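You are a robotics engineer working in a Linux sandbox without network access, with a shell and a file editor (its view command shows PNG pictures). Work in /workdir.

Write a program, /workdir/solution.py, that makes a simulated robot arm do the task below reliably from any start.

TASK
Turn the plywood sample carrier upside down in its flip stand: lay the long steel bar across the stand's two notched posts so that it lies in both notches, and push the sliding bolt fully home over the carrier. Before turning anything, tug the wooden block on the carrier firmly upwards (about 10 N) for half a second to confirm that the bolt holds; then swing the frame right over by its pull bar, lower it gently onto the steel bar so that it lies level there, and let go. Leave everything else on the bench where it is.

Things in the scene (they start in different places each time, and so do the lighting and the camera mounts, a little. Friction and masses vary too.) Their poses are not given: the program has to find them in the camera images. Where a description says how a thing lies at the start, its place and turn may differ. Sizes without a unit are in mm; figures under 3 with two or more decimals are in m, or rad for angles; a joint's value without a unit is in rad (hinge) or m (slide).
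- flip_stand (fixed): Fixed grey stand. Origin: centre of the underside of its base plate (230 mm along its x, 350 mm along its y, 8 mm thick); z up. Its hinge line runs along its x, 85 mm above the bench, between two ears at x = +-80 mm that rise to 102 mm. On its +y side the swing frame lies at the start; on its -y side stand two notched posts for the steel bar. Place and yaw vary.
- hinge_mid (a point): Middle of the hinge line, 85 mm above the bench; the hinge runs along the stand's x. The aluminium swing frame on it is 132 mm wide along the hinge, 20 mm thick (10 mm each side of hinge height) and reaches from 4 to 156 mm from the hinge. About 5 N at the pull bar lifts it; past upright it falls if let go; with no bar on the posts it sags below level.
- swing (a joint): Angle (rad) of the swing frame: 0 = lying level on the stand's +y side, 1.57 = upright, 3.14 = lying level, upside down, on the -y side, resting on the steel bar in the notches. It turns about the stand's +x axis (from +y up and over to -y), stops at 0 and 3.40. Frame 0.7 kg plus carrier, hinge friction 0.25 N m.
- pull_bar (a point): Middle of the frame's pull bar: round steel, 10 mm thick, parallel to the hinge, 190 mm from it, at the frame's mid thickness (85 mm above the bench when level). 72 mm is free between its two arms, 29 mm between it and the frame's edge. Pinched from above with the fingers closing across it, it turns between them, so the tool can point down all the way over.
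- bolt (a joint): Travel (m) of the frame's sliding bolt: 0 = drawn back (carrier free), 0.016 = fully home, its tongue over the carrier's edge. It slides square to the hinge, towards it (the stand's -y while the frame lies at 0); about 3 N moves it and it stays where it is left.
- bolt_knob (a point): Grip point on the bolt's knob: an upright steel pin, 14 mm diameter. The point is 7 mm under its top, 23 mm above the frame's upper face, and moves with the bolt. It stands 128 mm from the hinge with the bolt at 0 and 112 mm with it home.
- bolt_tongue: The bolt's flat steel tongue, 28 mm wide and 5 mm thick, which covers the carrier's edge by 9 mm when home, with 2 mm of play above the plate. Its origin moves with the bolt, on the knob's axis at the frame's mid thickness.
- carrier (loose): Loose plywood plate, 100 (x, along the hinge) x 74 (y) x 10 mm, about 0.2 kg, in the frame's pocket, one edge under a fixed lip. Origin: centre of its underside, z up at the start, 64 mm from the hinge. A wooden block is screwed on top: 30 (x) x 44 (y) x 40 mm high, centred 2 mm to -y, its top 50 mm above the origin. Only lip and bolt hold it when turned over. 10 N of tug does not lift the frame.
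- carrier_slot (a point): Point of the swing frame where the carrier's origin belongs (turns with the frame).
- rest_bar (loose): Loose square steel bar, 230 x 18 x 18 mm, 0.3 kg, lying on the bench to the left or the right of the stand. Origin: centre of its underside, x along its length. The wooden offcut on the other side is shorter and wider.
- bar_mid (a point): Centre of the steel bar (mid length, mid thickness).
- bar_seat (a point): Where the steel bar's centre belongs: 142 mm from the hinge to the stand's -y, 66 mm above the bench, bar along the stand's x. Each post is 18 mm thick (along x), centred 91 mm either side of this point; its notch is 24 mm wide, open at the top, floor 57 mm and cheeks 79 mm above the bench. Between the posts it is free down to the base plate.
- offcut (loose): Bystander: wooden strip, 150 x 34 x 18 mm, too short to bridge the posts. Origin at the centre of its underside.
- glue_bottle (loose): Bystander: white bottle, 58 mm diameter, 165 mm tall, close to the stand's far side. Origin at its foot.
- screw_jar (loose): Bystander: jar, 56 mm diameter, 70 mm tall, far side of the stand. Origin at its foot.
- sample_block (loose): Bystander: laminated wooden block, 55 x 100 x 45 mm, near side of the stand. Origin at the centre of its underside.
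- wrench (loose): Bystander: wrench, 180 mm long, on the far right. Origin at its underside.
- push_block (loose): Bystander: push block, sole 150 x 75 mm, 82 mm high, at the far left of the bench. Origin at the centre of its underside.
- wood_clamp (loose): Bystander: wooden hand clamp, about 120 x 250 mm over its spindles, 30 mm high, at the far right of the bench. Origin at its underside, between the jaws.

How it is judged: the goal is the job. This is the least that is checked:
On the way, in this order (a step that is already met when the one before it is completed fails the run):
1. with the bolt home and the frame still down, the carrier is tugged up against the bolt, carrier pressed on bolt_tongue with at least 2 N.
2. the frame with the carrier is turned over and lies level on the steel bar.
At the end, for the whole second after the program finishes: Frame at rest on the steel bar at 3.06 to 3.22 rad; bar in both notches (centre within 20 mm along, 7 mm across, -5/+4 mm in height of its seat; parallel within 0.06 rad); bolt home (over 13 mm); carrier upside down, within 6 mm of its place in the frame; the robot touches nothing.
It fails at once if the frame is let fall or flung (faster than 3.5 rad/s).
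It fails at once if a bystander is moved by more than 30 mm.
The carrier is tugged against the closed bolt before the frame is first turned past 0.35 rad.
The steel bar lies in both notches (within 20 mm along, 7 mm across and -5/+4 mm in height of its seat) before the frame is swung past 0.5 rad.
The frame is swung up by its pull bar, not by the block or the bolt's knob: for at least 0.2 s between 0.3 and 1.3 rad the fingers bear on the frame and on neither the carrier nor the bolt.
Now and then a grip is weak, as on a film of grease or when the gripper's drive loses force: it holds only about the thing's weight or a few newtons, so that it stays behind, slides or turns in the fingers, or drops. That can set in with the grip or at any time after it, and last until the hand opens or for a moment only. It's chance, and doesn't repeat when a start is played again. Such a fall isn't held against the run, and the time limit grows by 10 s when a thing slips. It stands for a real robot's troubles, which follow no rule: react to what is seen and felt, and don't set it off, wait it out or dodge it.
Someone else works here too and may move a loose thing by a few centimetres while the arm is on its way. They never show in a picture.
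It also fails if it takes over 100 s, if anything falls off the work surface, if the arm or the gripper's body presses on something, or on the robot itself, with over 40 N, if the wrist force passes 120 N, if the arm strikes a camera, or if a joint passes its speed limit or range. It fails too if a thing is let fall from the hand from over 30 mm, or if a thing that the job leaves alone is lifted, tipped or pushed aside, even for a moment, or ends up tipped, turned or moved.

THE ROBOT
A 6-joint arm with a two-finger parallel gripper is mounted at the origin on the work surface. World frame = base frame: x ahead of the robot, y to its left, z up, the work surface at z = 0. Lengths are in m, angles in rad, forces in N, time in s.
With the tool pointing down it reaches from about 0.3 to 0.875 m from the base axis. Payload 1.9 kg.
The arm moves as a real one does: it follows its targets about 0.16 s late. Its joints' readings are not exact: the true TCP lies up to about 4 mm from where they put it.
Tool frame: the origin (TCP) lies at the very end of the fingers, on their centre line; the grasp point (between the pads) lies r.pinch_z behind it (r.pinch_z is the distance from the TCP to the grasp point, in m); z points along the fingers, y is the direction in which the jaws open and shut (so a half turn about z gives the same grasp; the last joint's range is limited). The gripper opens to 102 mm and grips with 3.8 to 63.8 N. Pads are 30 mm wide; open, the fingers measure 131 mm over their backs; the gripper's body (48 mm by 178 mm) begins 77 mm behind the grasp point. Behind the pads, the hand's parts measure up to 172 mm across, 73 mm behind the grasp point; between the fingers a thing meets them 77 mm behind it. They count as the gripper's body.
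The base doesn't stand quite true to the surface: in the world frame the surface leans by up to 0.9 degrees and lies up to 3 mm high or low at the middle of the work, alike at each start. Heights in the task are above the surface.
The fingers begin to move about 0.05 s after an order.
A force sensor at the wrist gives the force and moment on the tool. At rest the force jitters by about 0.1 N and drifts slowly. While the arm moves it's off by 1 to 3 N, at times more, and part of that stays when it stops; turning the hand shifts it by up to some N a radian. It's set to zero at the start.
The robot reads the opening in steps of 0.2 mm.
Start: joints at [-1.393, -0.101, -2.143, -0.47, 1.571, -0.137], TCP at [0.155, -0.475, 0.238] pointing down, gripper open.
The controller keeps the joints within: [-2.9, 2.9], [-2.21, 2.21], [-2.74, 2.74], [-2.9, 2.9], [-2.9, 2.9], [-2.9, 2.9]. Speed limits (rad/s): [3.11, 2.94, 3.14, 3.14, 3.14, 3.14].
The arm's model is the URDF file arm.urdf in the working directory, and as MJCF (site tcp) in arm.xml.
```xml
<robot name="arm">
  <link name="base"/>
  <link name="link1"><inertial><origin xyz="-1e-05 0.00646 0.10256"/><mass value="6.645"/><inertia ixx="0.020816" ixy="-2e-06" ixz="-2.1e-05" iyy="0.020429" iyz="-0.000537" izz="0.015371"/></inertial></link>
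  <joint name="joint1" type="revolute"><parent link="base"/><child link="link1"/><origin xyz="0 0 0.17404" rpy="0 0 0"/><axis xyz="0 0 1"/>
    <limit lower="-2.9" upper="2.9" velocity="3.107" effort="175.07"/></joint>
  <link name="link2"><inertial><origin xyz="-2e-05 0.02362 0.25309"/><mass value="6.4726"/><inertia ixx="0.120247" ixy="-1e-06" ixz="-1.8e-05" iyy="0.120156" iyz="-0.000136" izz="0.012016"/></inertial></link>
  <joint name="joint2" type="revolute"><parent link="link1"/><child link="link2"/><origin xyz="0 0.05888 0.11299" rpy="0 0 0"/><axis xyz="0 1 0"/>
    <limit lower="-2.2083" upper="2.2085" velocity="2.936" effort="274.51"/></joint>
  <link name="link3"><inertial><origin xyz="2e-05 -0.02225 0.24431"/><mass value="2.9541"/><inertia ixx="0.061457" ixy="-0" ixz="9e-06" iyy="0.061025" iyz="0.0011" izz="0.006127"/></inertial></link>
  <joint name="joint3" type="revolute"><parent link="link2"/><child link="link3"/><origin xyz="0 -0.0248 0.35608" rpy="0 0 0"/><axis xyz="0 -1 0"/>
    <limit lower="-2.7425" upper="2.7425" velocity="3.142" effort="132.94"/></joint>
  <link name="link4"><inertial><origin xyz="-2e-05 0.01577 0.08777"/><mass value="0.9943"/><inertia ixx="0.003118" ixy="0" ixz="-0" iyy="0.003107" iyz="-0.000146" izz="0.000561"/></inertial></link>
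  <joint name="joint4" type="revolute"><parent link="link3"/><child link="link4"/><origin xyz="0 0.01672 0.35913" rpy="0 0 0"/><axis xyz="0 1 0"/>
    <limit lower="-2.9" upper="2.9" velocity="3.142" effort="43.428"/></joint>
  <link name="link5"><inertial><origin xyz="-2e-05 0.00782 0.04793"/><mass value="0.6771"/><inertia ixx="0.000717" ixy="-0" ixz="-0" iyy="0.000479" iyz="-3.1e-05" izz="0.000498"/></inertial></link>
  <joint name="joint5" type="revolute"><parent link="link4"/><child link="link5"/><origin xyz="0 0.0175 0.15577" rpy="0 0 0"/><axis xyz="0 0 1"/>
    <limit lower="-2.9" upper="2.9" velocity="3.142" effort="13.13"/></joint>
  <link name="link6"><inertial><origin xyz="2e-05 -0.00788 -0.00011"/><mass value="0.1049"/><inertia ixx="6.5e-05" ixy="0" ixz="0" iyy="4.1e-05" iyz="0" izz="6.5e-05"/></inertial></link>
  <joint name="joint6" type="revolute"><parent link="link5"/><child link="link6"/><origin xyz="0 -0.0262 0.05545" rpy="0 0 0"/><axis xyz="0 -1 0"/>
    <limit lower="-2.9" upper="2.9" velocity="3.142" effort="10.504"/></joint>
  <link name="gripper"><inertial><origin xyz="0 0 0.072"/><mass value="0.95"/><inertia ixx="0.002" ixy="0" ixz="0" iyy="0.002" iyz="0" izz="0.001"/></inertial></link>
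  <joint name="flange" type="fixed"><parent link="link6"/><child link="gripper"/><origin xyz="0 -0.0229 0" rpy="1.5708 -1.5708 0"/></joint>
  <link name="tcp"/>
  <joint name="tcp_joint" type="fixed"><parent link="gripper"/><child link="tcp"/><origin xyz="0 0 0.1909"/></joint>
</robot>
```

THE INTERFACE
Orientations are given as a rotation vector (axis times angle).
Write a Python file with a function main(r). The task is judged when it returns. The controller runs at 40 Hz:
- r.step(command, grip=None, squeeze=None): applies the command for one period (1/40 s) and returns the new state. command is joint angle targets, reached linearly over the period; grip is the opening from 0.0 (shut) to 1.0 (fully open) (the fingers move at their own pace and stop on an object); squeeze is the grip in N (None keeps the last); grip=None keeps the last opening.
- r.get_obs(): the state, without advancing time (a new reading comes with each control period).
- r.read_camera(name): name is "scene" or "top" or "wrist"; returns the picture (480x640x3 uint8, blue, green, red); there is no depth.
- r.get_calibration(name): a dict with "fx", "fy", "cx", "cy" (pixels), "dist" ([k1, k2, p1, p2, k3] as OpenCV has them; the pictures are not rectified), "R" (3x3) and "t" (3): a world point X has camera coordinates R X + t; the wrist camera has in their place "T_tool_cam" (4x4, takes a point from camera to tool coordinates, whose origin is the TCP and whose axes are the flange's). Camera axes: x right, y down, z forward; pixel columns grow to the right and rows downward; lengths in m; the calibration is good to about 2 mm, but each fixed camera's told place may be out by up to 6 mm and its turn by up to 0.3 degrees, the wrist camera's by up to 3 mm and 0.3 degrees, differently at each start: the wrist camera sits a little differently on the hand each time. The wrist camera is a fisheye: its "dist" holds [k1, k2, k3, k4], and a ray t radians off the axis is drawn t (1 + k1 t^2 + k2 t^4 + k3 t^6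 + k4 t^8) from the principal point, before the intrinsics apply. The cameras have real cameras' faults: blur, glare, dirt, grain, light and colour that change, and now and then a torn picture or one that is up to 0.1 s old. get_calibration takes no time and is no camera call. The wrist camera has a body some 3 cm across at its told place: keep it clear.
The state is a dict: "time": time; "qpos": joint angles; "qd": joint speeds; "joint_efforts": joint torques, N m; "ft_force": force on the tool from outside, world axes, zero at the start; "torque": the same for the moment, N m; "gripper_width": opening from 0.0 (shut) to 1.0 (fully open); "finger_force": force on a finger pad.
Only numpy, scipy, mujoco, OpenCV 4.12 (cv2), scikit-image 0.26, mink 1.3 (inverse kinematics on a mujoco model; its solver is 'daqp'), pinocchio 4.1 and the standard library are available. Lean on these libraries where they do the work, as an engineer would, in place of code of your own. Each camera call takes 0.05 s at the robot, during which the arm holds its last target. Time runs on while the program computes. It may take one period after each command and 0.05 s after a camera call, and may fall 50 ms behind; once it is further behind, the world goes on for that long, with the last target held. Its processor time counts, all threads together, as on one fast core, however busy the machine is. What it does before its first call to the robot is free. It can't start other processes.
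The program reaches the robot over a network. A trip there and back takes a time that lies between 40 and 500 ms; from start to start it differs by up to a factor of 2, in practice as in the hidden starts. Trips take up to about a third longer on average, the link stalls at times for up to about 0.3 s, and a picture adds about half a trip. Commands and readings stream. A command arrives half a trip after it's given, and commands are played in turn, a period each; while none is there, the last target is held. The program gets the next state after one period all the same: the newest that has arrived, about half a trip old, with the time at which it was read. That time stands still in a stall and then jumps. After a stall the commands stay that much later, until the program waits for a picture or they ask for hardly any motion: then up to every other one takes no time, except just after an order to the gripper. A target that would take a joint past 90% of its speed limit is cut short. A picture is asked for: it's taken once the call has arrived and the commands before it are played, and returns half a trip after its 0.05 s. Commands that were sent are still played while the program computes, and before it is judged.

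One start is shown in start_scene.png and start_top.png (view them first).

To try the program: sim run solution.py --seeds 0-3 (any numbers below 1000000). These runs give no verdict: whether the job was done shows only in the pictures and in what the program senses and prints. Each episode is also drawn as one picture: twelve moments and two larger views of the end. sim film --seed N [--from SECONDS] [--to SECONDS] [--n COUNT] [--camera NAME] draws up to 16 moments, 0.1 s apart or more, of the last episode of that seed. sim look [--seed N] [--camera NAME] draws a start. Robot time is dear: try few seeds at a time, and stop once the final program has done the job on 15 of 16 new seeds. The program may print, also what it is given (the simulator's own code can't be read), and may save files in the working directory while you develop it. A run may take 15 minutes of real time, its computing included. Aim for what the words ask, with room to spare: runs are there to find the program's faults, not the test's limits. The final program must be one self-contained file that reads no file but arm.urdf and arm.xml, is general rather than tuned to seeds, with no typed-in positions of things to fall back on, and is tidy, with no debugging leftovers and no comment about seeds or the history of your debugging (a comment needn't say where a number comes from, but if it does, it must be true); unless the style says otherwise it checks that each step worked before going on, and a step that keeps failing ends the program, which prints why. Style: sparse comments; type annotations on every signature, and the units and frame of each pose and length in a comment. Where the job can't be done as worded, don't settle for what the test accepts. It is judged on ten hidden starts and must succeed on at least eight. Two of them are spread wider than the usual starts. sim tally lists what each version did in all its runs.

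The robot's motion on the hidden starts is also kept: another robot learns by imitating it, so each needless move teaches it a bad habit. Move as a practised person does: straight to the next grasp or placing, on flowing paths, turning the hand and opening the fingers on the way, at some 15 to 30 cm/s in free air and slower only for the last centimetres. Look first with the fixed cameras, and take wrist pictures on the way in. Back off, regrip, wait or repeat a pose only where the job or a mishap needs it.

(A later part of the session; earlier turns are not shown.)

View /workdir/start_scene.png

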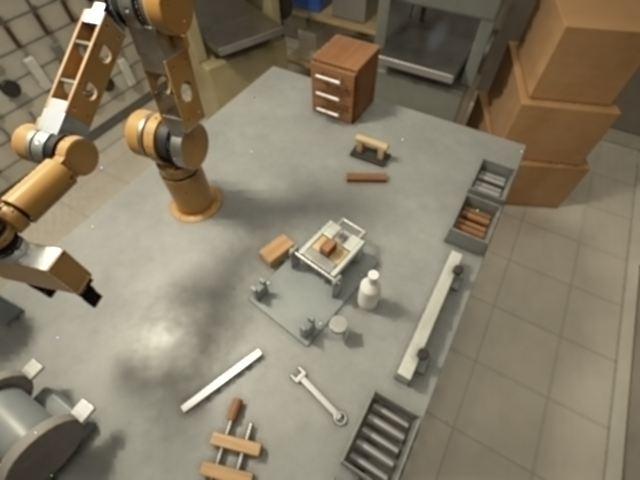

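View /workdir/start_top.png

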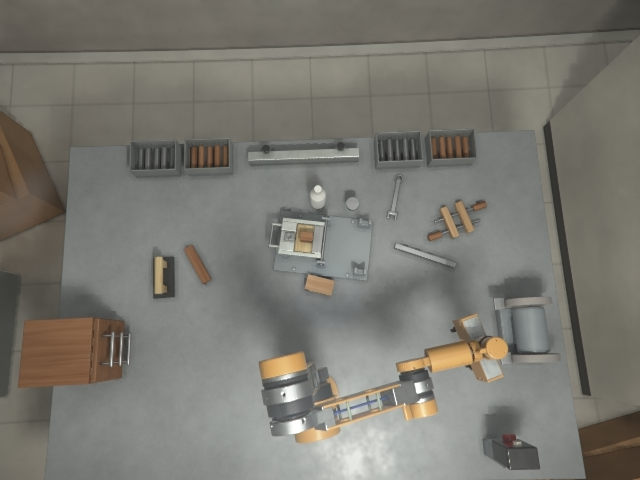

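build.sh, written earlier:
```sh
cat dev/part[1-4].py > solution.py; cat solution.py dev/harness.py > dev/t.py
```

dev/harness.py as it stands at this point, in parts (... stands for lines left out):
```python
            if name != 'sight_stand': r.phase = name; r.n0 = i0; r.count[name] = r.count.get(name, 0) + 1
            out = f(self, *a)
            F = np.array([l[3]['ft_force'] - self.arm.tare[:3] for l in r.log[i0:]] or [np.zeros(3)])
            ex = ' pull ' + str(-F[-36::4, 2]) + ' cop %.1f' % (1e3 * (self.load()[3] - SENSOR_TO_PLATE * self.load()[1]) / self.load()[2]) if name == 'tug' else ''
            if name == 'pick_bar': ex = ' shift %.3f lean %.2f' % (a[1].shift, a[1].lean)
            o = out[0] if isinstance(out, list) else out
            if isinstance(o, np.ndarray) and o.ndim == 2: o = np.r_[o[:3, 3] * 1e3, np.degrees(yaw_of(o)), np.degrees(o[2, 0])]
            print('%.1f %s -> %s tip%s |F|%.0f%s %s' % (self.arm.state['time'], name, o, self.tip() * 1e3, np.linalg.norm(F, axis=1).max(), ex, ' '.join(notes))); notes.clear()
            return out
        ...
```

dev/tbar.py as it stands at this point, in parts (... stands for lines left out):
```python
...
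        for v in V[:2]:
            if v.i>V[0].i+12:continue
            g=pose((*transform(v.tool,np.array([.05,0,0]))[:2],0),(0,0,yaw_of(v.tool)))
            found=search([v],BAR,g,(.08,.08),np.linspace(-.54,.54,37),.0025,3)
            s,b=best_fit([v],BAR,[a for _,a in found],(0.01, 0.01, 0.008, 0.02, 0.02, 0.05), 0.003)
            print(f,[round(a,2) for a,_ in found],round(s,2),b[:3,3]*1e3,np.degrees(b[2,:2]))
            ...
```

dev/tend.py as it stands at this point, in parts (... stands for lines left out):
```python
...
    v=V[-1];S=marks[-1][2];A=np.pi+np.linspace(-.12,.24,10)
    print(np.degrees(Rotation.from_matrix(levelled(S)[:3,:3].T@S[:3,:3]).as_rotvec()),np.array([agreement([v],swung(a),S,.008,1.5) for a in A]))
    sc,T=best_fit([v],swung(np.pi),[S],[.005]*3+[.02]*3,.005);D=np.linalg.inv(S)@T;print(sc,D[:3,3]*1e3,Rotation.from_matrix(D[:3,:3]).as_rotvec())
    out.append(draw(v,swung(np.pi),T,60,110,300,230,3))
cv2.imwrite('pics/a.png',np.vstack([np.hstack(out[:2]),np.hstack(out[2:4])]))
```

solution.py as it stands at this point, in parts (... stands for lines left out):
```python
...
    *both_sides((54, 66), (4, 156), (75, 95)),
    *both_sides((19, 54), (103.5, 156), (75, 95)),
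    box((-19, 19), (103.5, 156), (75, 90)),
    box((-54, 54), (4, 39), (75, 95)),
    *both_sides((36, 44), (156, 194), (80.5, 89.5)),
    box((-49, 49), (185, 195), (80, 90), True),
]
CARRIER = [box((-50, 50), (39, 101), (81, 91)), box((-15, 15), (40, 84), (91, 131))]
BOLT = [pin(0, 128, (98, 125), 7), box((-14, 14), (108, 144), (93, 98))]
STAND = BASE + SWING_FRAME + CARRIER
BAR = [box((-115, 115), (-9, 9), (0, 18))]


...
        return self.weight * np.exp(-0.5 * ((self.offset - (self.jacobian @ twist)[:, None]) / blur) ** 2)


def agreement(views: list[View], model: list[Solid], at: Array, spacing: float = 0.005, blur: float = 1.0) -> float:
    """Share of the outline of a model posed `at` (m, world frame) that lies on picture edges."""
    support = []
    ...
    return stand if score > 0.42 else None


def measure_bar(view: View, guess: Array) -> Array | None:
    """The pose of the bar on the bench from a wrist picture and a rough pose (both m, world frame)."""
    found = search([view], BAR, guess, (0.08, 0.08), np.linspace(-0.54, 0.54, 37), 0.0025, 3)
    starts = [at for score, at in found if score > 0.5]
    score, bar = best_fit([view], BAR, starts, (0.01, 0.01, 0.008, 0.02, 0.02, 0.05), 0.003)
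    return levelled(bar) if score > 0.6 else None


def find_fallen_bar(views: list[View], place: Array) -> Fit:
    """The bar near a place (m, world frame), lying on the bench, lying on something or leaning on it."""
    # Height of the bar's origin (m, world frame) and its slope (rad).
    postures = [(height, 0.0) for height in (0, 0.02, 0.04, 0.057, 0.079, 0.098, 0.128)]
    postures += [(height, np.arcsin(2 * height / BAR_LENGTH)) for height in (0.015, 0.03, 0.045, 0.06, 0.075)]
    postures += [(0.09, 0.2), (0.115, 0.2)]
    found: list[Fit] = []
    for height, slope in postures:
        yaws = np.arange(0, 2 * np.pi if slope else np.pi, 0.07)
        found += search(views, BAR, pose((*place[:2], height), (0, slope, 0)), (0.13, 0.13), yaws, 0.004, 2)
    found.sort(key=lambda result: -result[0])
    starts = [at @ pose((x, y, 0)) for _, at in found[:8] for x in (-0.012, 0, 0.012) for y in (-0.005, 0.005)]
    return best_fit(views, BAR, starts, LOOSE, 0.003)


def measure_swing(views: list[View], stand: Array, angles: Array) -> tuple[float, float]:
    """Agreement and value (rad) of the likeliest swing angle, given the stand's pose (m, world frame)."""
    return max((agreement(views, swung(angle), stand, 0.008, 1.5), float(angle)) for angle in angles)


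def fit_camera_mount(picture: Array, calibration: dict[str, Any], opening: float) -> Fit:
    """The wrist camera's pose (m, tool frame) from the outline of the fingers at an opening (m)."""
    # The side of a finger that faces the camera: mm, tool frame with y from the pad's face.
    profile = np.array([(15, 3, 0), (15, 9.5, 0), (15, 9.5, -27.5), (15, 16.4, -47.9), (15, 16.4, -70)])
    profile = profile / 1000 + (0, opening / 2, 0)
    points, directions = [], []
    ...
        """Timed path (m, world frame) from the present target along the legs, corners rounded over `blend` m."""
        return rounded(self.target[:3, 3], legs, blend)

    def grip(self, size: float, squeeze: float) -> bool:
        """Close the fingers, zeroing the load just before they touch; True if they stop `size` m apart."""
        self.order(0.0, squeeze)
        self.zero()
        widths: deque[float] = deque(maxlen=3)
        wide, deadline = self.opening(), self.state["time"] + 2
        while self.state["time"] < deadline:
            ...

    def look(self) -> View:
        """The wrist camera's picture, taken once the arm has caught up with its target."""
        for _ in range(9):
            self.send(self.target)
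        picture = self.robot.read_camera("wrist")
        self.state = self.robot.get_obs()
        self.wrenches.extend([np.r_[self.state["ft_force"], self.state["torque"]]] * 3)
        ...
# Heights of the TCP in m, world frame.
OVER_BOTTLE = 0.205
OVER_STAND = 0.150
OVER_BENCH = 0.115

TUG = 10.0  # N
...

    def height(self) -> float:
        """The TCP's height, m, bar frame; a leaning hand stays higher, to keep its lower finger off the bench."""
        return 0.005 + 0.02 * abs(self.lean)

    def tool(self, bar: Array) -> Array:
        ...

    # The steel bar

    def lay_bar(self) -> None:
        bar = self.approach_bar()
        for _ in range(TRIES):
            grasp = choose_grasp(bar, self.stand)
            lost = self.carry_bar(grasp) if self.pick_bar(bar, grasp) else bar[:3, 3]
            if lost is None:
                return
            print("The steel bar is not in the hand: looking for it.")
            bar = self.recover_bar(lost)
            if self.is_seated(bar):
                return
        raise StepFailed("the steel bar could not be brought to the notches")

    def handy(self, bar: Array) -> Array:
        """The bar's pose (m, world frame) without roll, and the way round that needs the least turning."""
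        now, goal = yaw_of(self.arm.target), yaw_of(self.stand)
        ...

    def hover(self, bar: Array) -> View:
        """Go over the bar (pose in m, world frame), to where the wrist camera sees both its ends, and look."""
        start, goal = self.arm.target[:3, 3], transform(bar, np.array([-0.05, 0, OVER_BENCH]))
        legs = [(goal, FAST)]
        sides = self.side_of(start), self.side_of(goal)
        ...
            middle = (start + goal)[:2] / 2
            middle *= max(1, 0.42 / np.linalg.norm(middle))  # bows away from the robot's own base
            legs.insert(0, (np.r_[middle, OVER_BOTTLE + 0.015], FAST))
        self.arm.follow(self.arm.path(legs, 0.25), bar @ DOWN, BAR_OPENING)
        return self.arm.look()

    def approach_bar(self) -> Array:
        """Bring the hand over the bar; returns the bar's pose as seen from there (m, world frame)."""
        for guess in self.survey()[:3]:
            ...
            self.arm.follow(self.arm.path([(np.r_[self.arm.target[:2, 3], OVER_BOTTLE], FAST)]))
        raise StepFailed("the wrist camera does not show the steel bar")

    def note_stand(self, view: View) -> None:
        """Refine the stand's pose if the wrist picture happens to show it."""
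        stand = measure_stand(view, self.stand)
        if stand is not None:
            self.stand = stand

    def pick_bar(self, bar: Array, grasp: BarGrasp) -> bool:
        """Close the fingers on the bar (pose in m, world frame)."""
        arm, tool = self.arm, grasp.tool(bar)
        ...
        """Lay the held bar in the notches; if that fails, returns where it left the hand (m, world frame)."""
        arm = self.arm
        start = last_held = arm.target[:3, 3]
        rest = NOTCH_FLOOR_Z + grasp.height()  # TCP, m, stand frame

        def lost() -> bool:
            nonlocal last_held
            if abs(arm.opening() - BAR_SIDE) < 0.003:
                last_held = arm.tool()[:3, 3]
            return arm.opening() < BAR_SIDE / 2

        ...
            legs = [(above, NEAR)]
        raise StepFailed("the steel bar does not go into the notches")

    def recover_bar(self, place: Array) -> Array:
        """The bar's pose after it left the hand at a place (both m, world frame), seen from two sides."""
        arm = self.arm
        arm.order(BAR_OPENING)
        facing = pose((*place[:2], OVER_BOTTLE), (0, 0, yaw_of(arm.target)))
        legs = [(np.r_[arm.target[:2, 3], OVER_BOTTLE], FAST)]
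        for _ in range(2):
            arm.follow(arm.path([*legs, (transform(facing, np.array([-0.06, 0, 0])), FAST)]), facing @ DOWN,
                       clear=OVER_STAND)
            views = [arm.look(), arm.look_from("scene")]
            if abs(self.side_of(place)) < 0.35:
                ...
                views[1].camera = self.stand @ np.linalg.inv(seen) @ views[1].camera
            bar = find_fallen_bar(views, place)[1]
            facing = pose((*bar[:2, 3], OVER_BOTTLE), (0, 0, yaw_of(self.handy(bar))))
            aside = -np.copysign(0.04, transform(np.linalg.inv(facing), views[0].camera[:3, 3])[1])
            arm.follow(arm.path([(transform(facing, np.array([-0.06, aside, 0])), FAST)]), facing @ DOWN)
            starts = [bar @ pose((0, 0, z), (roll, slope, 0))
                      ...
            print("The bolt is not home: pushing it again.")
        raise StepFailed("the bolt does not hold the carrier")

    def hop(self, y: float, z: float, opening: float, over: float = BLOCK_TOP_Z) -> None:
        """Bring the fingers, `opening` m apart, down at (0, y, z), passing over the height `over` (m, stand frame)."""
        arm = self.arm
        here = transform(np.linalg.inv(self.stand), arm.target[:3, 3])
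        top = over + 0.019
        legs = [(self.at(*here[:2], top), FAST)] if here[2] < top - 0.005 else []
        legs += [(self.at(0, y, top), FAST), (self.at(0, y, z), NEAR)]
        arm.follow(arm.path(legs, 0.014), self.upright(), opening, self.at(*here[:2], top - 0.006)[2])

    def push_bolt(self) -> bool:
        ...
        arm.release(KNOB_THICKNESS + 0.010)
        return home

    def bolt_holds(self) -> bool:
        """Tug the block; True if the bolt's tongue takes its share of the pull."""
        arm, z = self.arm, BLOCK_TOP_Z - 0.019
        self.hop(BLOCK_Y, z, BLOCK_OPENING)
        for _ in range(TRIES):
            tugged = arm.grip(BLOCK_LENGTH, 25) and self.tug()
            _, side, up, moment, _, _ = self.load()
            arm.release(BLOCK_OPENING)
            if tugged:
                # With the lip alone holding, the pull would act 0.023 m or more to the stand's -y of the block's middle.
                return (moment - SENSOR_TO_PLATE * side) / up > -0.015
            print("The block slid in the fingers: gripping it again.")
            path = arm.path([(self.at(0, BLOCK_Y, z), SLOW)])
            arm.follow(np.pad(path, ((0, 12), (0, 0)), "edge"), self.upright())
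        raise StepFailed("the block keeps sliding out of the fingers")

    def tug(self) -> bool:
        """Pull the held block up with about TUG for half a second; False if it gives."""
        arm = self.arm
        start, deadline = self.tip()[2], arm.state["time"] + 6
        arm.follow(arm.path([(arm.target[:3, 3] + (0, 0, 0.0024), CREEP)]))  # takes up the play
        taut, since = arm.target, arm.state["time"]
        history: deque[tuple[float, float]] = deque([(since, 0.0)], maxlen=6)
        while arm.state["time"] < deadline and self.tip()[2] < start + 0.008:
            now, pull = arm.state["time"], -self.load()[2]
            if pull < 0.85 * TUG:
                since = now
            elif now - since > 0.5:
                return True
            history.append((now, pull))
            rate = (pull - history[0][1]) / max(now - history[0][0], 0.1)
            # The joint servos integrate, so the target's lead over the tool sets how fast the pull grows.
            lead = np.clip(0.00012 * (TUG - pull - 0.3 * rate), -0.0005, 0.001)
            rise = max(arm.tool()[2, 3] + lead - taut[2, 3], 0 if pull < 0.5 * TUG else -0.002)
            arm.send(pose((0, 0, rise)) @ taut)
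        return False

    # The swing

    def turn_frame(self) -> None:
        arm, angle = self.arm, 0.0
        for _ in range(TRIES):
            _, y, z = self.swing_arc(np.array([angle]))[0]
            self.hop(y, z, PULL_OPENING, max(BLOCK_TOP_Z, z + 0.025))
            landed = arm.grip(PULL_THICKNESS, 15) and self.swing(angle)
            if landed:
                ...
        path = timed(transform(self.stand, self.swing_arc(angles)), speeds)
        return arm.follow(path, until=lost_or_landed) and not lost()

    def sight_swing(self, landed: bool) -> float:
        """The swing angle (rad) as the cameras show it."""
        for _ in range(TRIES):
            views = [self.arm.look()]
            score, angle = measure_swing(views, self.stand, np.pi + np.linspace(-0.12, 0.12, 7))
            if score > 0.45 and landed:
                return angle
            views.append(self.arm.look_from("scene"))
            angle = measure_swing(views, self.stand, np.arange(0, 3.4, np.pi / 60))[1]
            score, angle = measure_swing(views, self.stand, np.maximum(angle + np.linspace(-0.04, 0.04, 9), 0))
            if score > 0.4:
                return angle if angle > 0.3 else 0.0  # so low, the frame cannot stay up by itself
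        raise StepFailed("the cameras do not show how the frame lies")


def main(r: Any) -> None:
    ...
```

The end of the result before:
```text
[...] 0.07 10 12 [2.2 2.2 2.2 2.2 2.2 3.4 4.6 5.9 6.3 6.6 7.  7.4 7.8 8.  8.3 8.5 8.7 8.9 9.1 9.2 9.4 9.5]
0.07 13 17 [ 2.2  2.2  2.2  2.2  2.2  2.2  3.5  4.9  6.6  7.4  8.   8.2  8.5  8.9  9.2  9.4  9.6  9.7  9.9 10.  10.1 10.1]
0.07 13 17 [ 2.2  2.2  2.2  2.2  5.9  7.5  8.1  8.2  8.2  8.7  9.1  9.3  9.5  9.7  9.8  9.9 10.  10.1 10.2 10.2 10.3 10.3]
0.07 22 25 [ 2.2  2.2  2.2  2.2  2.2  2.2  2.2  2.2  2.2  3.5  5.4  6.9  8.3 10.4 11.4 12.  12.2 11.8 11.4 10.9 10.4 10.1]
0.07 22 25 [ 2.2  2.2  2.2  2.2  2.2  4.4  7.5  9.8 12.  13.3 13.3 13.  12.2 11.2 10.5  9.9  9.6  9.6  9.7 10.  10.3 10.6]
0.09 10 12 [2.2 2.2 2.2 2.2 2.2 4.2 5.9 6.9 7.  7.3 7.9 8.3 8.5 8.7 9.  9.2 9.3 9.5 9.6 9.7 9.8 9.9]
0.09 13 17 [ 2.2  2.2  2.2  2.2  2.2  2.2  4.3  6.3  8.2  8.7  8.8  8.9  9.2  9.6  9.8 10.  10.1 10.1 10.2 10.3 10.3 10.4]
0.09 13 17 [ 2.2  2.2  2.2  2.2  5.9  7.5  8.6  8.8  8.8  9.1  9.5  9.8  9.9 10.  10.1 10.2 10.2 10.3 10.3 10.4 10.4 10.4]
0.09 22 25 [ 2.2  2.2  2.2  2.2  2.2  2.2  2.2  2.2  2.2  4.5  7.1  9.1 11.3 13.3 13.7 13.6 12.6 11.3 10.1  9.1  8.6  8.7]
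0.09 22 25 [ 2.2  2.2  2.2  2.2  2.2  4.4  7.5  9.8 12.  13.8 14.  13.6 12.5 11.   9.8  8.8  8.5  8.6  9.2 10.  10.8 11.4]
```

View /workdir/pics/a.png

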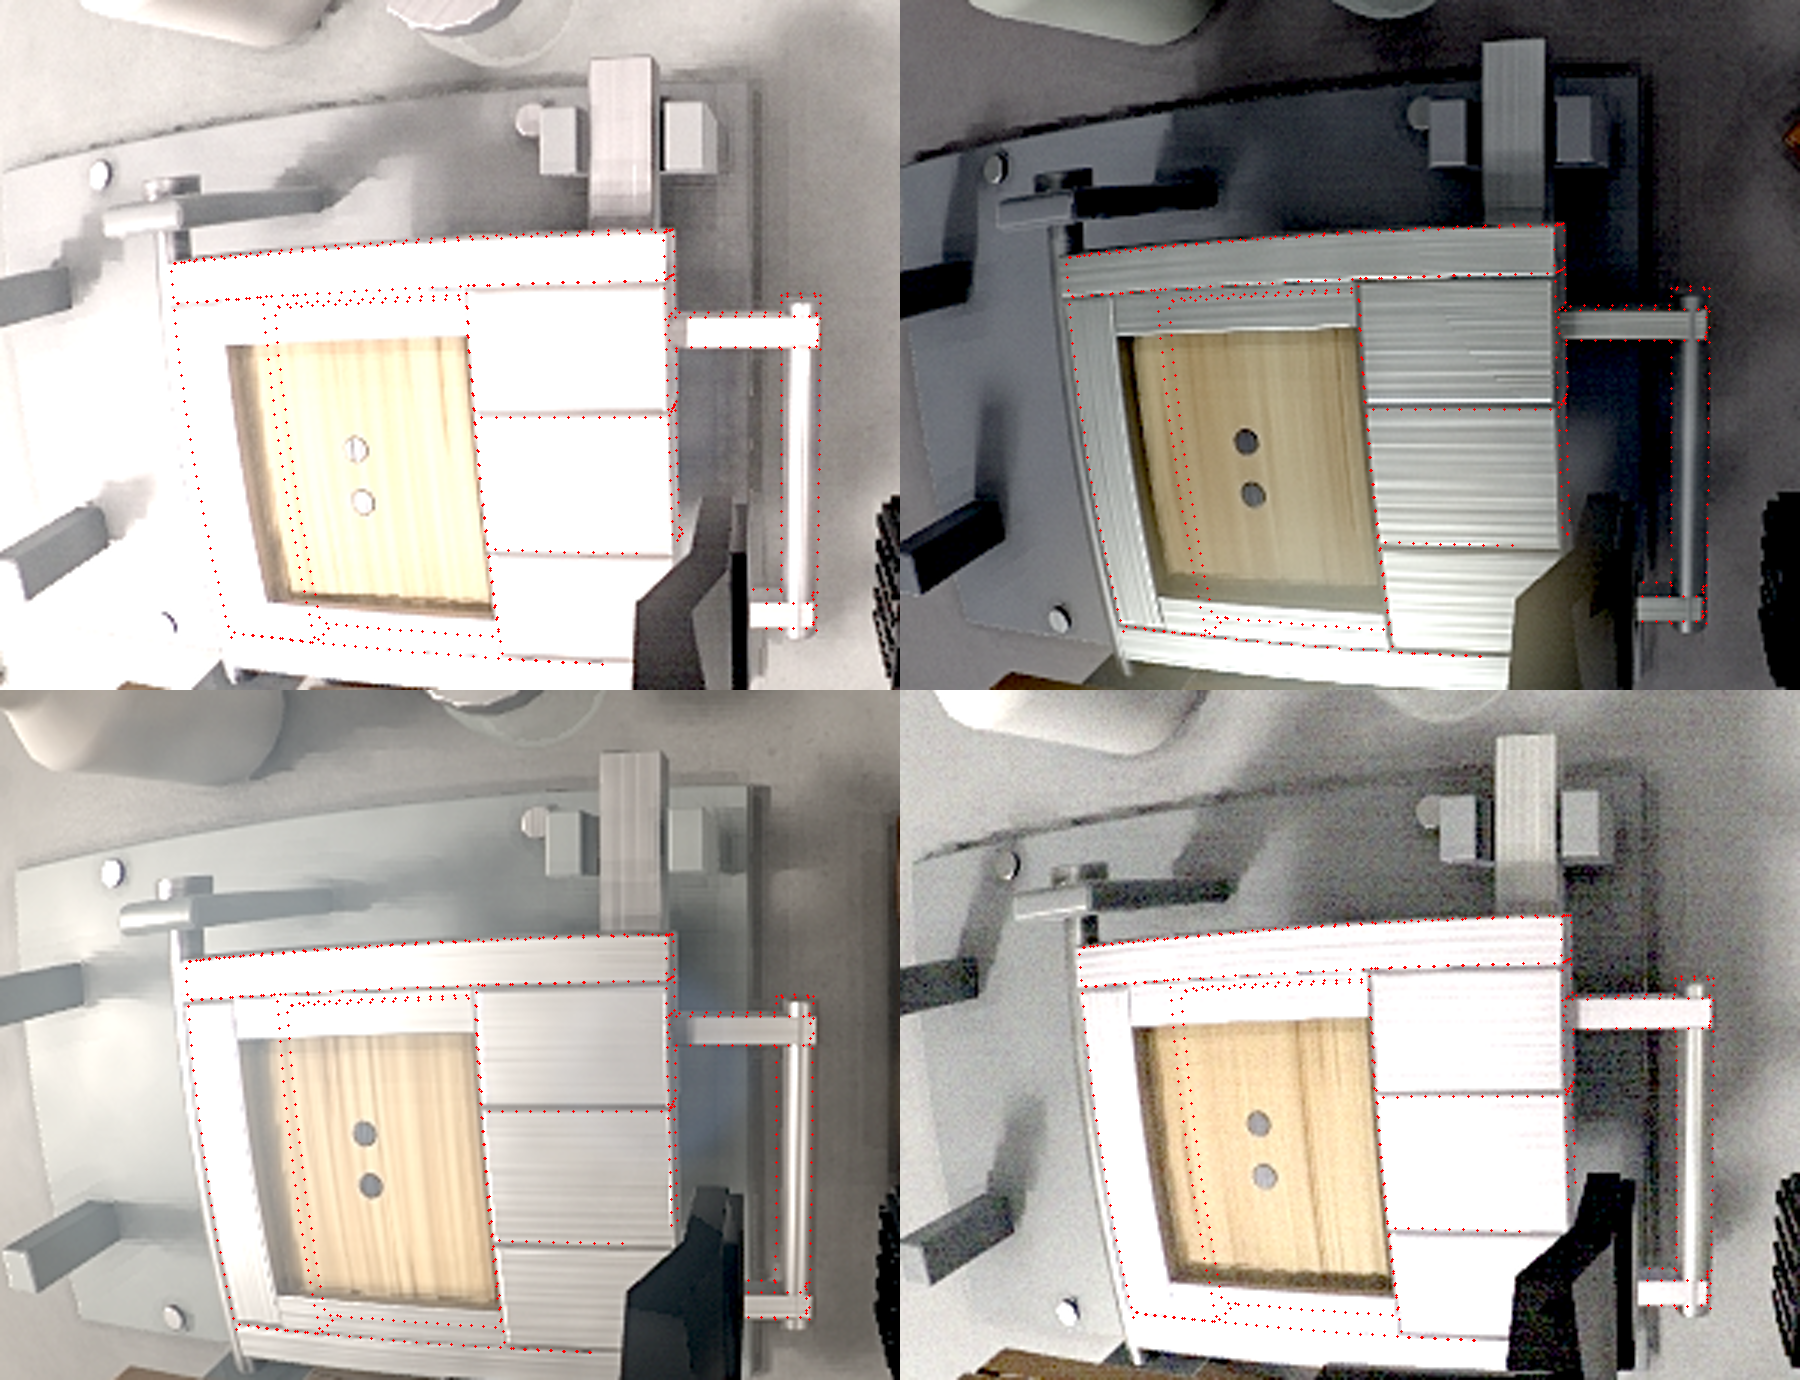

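```bash
cd /workdir; cat > dev/ed.py <<'E'
def edit(f,*pairs):
    s=open(f).read()
    for p in pairs:
        if len(p)==2:
            assert s.count(p[0])==1,(s.count(p[0]),p[0]);s=s.replace(*p)
        else:
            a=s.index(p[0]);b=s.index(p[1],a);s=s[:a]+p[2]+s[b:]
    open(f,'w').write(s)
E
echo 'cat solution.py dev/harness.py > dev/t.py' > dev/build.sh; rm dev/part?.py
python3 - <<'E'
import sys;sys.path.insert(0,'dev')
from ed import edit
edit('solution.py',
("    box((-54, 54), (4, 39), (75, 95)),\n","    box((-54, 54), (4, 39), (92, 95)),\n    box((-54, 54), (4, 24), (75, 92)),\n    *both_sides((42, 54), (24, 103.5), (75, 81)),\n"),
("box((-50, 50), (39, 101), (81, 91))","box((-50, 50), (27, 101), (81, 91))"),
("BAR = [box((-115, 115), (-9, 9), (0, 18))]","BAR = [box((-115, 115), (-8.7, 8.7), (0, 18))]  # narrowed for its bevelled edges"),
("def measure_bar(","def find_fallen_bar",'''def measure_bar(view: View, guess: Array) -> Array | None:
    """The pose of a level bar from a wrist picture, at the height of a rough pose (both m, world frame)."""
    found = search([view], BAR, guess, (0.08, 0.08), np.linspace(-0.54, 0.54, 37), 0.0025, 3)
    starts = [at @ pose((0, y, 0)) for score, at in found if score > 0.45 for y in (-0.003, 0.003)]
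    score, bar = best_fit([view], BAR, starts, (0.02, 0.02, 1e-5, 1e-5, 1e-5, 0.1), 0.003)
    return bar if score > 0.6 else None


def range_bar(view: View, bar: Array) -> Array | None:
    """A level bar's pose (m, world frame) corrected in height by its apparent length; None unless both ends show."""
    eye = view.camera[:3, 3]
    along = np.arange(-0.135, 0.135, 0.0004)  # m, bar frame
    strip = np.stack(np.meshgrid(along, np.linspace(-0.006, 0.006, 9), BAR_SIDE, indexing="ij"), -1)
    strip = transform(bar, strip.reshape(-1, 3))
    pixels = view.project(strip).reshape(len(along), -1, 2).astype(np.float32)
    profile = cv2.remap(view.tone, pixels, None, cv2.INTER_LINEAR, borderMode=cv2.BORDER_REPLICATE).mean(1)
    slope = np.linalg.norm(gaussian_filter1d(profile, 1.5, axis=0, order=1), axis=1)
    near, far = np.meshgrid(np.flatnonzero(along < -0.095), np.flatnonzero(along > 0.095))
    scale = BAR_LENGTH / (along[far] - along[near])
    rise = (1 - scale) * (eye[2] - bar[2, 3] - BAR_SIDE)
    best = np.unravel_index(np.argmax(slope[near] * slope[far] * np.exp(-0.5 * (rise / 0.006) ** 2)), rise.shape)
    ends = np.array([(along[near[best]] - 0.004, 0, BAR_SIDE), (along[far[best]] + 0.004, 0, BAR_SIDE)])
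    ends = transform(bar, ends)
    if abs(rise[best]) > 0.012 or any(solid.hides(eye, ends).any() for solid in view.blockers):
        return None
    origin = eye + scale[best] * (ends.mean(0) - eye) - (0, 0, BAR_SIDE)
    # Too high only makes the grip shallow; too low would ram the fingers into the bench.
    origin[2] = max(origin[2], bar[2, 3] - 0.007)
    return pose(origin, (0, 0, yaw_of(bar)))


'''),
("def measure_swing(","def fit_camera_mount",'''def measure_swing(view: View, stand: Array, angles: Floats) -> tuple[float, float]:
    """Agreement and swing angle (rad) of the best fit from several angles, given the stand's pose (m, world frame)."""
    results = []
    for angle in angles:
        score, at = best_fit([view], swung(angle), [stand], (0.005, 0.005, 0.005, 0.03, 0.02, 0.02), 0.005)
        pull_bar = np.array([0, PULL_RADIUS * np.cos(angle), HINGE_Z + PULL_RADIUS * np.sin(angle)])
        _, y, z = transform(np.linalg.inv(stand) @ at, pull_bar)
        results.append((score, float(np.pi / 2 - np.arctan2(y, z - HINGE_Z))))
    return max(results)


'''),
("        self.order(0.0, squeeze)\n        self.zero()\n","        self.catch_up(5)\n        self.order(0.0, squeeze)\n        self.zero()\n"),
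("    def grip(self","    def catch_up(self, periods: int) -> None:\n        \"\"\"Hold the target while the arm, which runs late, arrives.\"\"\"\n        for _ in range(periods):\n            self.send(self.target)\n\n    def grip(self"),
("        for _ in range(9):\n            self.send(self.target)\n","        self.catch_up(9)\n"),
("OVER_BENCH = 0.115","OVER_BENCH = 0.108"),
("return 0.005 + 0.02 * abs(self.lean)","return 0.0055 + 0.02 * abs(self.lean)"),
("np.array([-0.05, 0, OVER_BENCH])","np.array([-0.055, 0, OVER_BENCH])"),
("bar @ DOWN, BAR_OPENING)\n        return self.arm.look()","bar @ DOWN, JAW_SPAN)\n        return self.arm.look()"),
("    def lay_bar(","    def handy",'''    def lay_bar(self) -> None:
        bar, speed = self.approach_bar(), SLOW
        for _ in range(TRIES):
            grasp = choose_grasp(bar, self.stand)
            lost = self.carry_bar(grasp) if self.pick_bar(bar, grasp, speed) else grasp.tool(bar)
            if lost is None:
                return
            print("The steel bar is not in the hand: looking for it.")
            bar, speed = self.recover_bar(lost), CREEP
            if self.is_seated(bar):
                return
        raise StepFailed("the steel bar could not be brought to the notches")

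'''),
("    def approach_bar(","    def note_stand",'''    def sight_bar(self, guess: Array) -> Array | None:
        """Go over a rough pose of the bar on the bench; returns its pose as seen from there (m, world frame)."""
        guess = self.handy(guess)
        view = self.hover(guess)
        for tries_left in (2, 1, 0):
            rough = measure_bar(view, guess)
            if rough is not None and (bar := range_bar(view, rough)) is not None:
                if clearance(BarGrasp().tool(bar), self.stand) < 0.03:
                    self.note_stand(view)
                return bar
            if rough is not None:
                guess = rough
            if tries_left:
                view = self.arm.look() if rough is None else self.hover(guess)
        return None

    def approach_bar(self) -> Array:
        """Find the bar and bring the hand over it; returns the bar's pose (m, world frame)."""
        for guess in self.survey()[:3]:
            bar = self.sight_bar(guess)
            if bar is not None:
                return bar
            self.arm.follow(self.arm.path([(np.r_[self.arm.target[:2, 3], OVER_BOTTLE], FAST)]))
        raise StepFailed("the wrist camera does not show the steel bar")

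'''),
("    def pick_bar(","        rest = NOTCH",'''    def pick_bar(self, bar: Array, grasp: BarGrasp, speed: float) -> bool:
        """Close the fingers on the bar (pose in m, world frame), taking the last 10 mm at `speed` (m/s)."""
        arm, tool = self.arm, grasp.tool(bar)
        arm.zero()
        legs = [(transform(tool, np.array([0, 0, z])), pace) for z, pace in ((-0.065, FAST), (-0.01, NEAR), (0, speed))]
        if arm.follow(arm.path(legs), tool, BAR_OPENING, until=lambda: arm.load()[2] > 8):
            touch = arm.tool()[:3, 3]
            arm.follow(arm.path([(touch + (0, 0, 0.003), NEAR)]))
            if touch[2] > tool[2, 3] + 0.005:
                return False
        return arm.grip(BAR_SIDE, 25 + 500 * abs(grasp.shift))

    def carry_bar(self, grasp: BarGrasp) -> Array | None:
        """Lay the held bar in the notches, or return the tool pose (m, world frame) at which it was lost."""
        arm = self.arm
        start, last_held = arm.target[:3, 3], arm.target
'''),
("last_held = arm.tool()[:3, 3]","last_held = arm.tool()"),
("    def recover_bar(","        legs = [(np.r_[arm.target[:2, 3], OVER_BOTTLE]",'''    def recover_bar(self, lost: Array) -> Array:
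        """The bar's pose after it left the hand at the tool pose `lost` (both m, world frame)."""
        place = lost[:3, 3]
        if abs(self.side_of(place)) > 0.23:
            bar = self.sight_bar(pose((*place[:2], 0), (0, 0, yaw_of(lost))))
            if bar is not None:
                return bar
        return self.sight_fallen_bar(place)

    def sight_fallen_bar(self, place: Array) -> Array:
        """The pose of the bar, however it lies near a place (both m, world frame), seen from two sides."""
        arm = self.arm
        arm.order(BAR_OPENING)
        facing = pose((*place[:2], OVER_BOTTLE), (0, 0, yaw_of(arm.target)))
'''),
("                       clear=OVER_STAND)","                       JAW_SPAN, OVER_STAND)"),
("-np.copysign(0.04,","-np.copysign(0.07,"),
("    def hop(self, y: float, z: float, opening: float, over: float = BLOCK_TOP_Z) -> None:\n        \"\"\"Bring the fingers, `opening` m apart, down at (0, y, z), passing over the height `over` (m, stand frame).\"\"\"",
 "    def hop(self, y: float, z: float, opening: float, lean: float = 0.0) -> None:\n        \"\"\"Go over the block to (0, y, z) (m, stand frame), opening to `opening` m, leaning by `lean` rad about x.\"\"\""),
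("top = over + 0.019","top = max(BLOCK_TOP_Z + 0.019, z + 0.038)"),
("        arm.follow(arm.path(legs, 0.014), self.upright(), opening,","        facing = self.upright() @ pose(rotvec=(lean, 0, 0))\n        arm.follow(arm.path(legs, 0.014), facing, opening,"),
("    def bolt_holds(","    # The swing",'''    def bolt_holds(self) -> bool:
        """Tug the block; True if the bolt's tongue takes its share of the pull."""
        arm, z = self.arm, BLOCK_TOP_Z - 0.019
        # The slight lean brings the carrier up against the tongue before the fixed lip.
        self.hop(BLOCK_Y, z, BLOCK_OPENING, lean=0.012)
        for _ in range(TRIES):
            bearing = self.tug() if arm.grip(BLOCK_LENGTH, 25) else None
            if bearing is not None:
                arm.follow(arm.path([(self.at(0, BLOCK_Y, z), SLOW)]))
                arm.release(BLOCK_OPENING)
                return bearing > -0.010  # the lip lies at -0.023 m and beyond
            print("The block slid in the fingers: gripping it again.")
            arm.release(BLOCK_OPENING)
            arm.follow(arm.path([(self.at(0, BLOCK_Y, z), SLOW)]))
            arm.catch_up(10)
        raise StepFailed("the block keeps sliding out of the fingers")

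    def tug(self) -> float | None:
        """Pull the held block up with about TUG for half a second; None if it gives.

        Returns where the carrier bears: m along the stand's y from the block's middle.
        """
        arm = self.arm
        start, slack = self.tip()[2], self.load()
        arm.follow(arm.path([(arm.target[:3, 3] + (0, 0, 0.0018), CREEP)]))  # takes up the play
        taut, rise, since = arm.target, 0.0, arm.state["time"]
        deadline = since + 6
        while arm.state["time"] < deadline and self.tip()[2] < start + 0.006:
            pull = -self.load()[2]
            if pull < 0.88 * TUG:
                since = arm.state["time"]
            elif arm.state["time"] - since > 0.5:
                _, side, up, moment, _, _ = self.load() - slack
                return float((moment - SENSOR_TO_PLATE * side) / up)
            # The joint servos integrate, so the target's lead over the tool sets how fast the pull grows.
            wanted = arm.tool()[2, 3] - taut[2, 3] + 0.00009 * (1.05 * TUG - pull)
            rise += 0.4 * (max(wanted, 0 if pull < TUG / 2 else -0.002) - rise)
            arm.send(pose((0, 0, rise)) @ taut)
        return None

'''),
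("self.hop(y, z, PULL_OPENING, max(BLOCK_TOP_Z, z + 0.025))","self.hop(y, z, PULL_OPENING)"),
("    def sight_swing(","        raise StepFailed(\"the cameras do not show how",'''    def sight_swing(self, landed: bool) -> float:
        """The swing angle (rad) as the cameras show it."""
        for _ in range(TRIES):
            view = self.arm.look()
            score, angle = measure_swing(view, self.stand, [np.pi])
            if landed and score > 0.45:
                return angle
            views = [view, self.arm.look_from("scene")]
            angles = sorted(np.arange(0.9, 2.3, 0.04), key=lambda a: -agreement(views, swung(a), self.stand))
            # The frame can only rest on its stop, near upright, on the steel bar or sagging.
            score, angle = measure_swing(view, self.stand, [0, *angles[:3], np.pi, 3.4])
            if score > 0.45:
                return angle if angle > 0.3 else 0.0
'''),
("def agreement(","def fit(",'''def agreement(views: list[View], model: list[Solid], at: Array) -> float:
    """Share of the outline of a model posed `at` (m, world frame) that lies near picture edges."""
    support: list[float] = []
    for view in views:
        outline = view.outline(model, at, 0.008)
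        if len(outline[0]):
            support.extend(EdgeMatch(view, outline, at, 6).support(np.zeros(6), 2.0).max(1))
    return float(np.sum(support) / max(len(support), 20))


'''),
)
edit('dev/harness.py',(" + ' cop %.1f' % (1e3 * (self.load()[3] - SENSOR_TO_PLATE * self.load()[1]) / self.load()[2])",""),("            if isinstance(o, np.ndarray)","            if isinstance(o, float): o = round(o, 3)\n            if isinstance(o, np.ndarray)"))
edit('dev/tbar.py',("            found=search","            out.append",'''            b0=measure_bar(v,g);b=None if b0 is None else range_bar(v,b0)
            print(f,None if b is None else b[:3,3]*1e3)
            if b is None:continue
'''))
E
sh dev/build.sh; python3 dev/tbar.py; python3 dev/tend.py
```

```text
data/r_217471526.pkl [ 500.93 -278.29   -3.31]
data/r_217474430.pkl None
data/r_218456042.pkl None
data/r_218456042.pkl None
data/r_218500986.pkl [480.21 448.02  -1.89]
data/r_218574849.pkl [518.44 298.66   2.78]
Traceback (most recent call last):
  File "/workdir/dev/tend.py", line 8, in <module>
    print(np.degrees(Rotation.from_matrix(levelled(S)[:3,:3].T@S[:3,:3]).as_rotvec()),np.array([agreement([v],swung(a),S,.008,1.5) for a in A]))
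                                                                                                ~~~~~~~~~^^^^^^^^^^^^^^^^^^^^^^^^^
TypeError: agreement() takes 3 positional arguments but 5 were given
```

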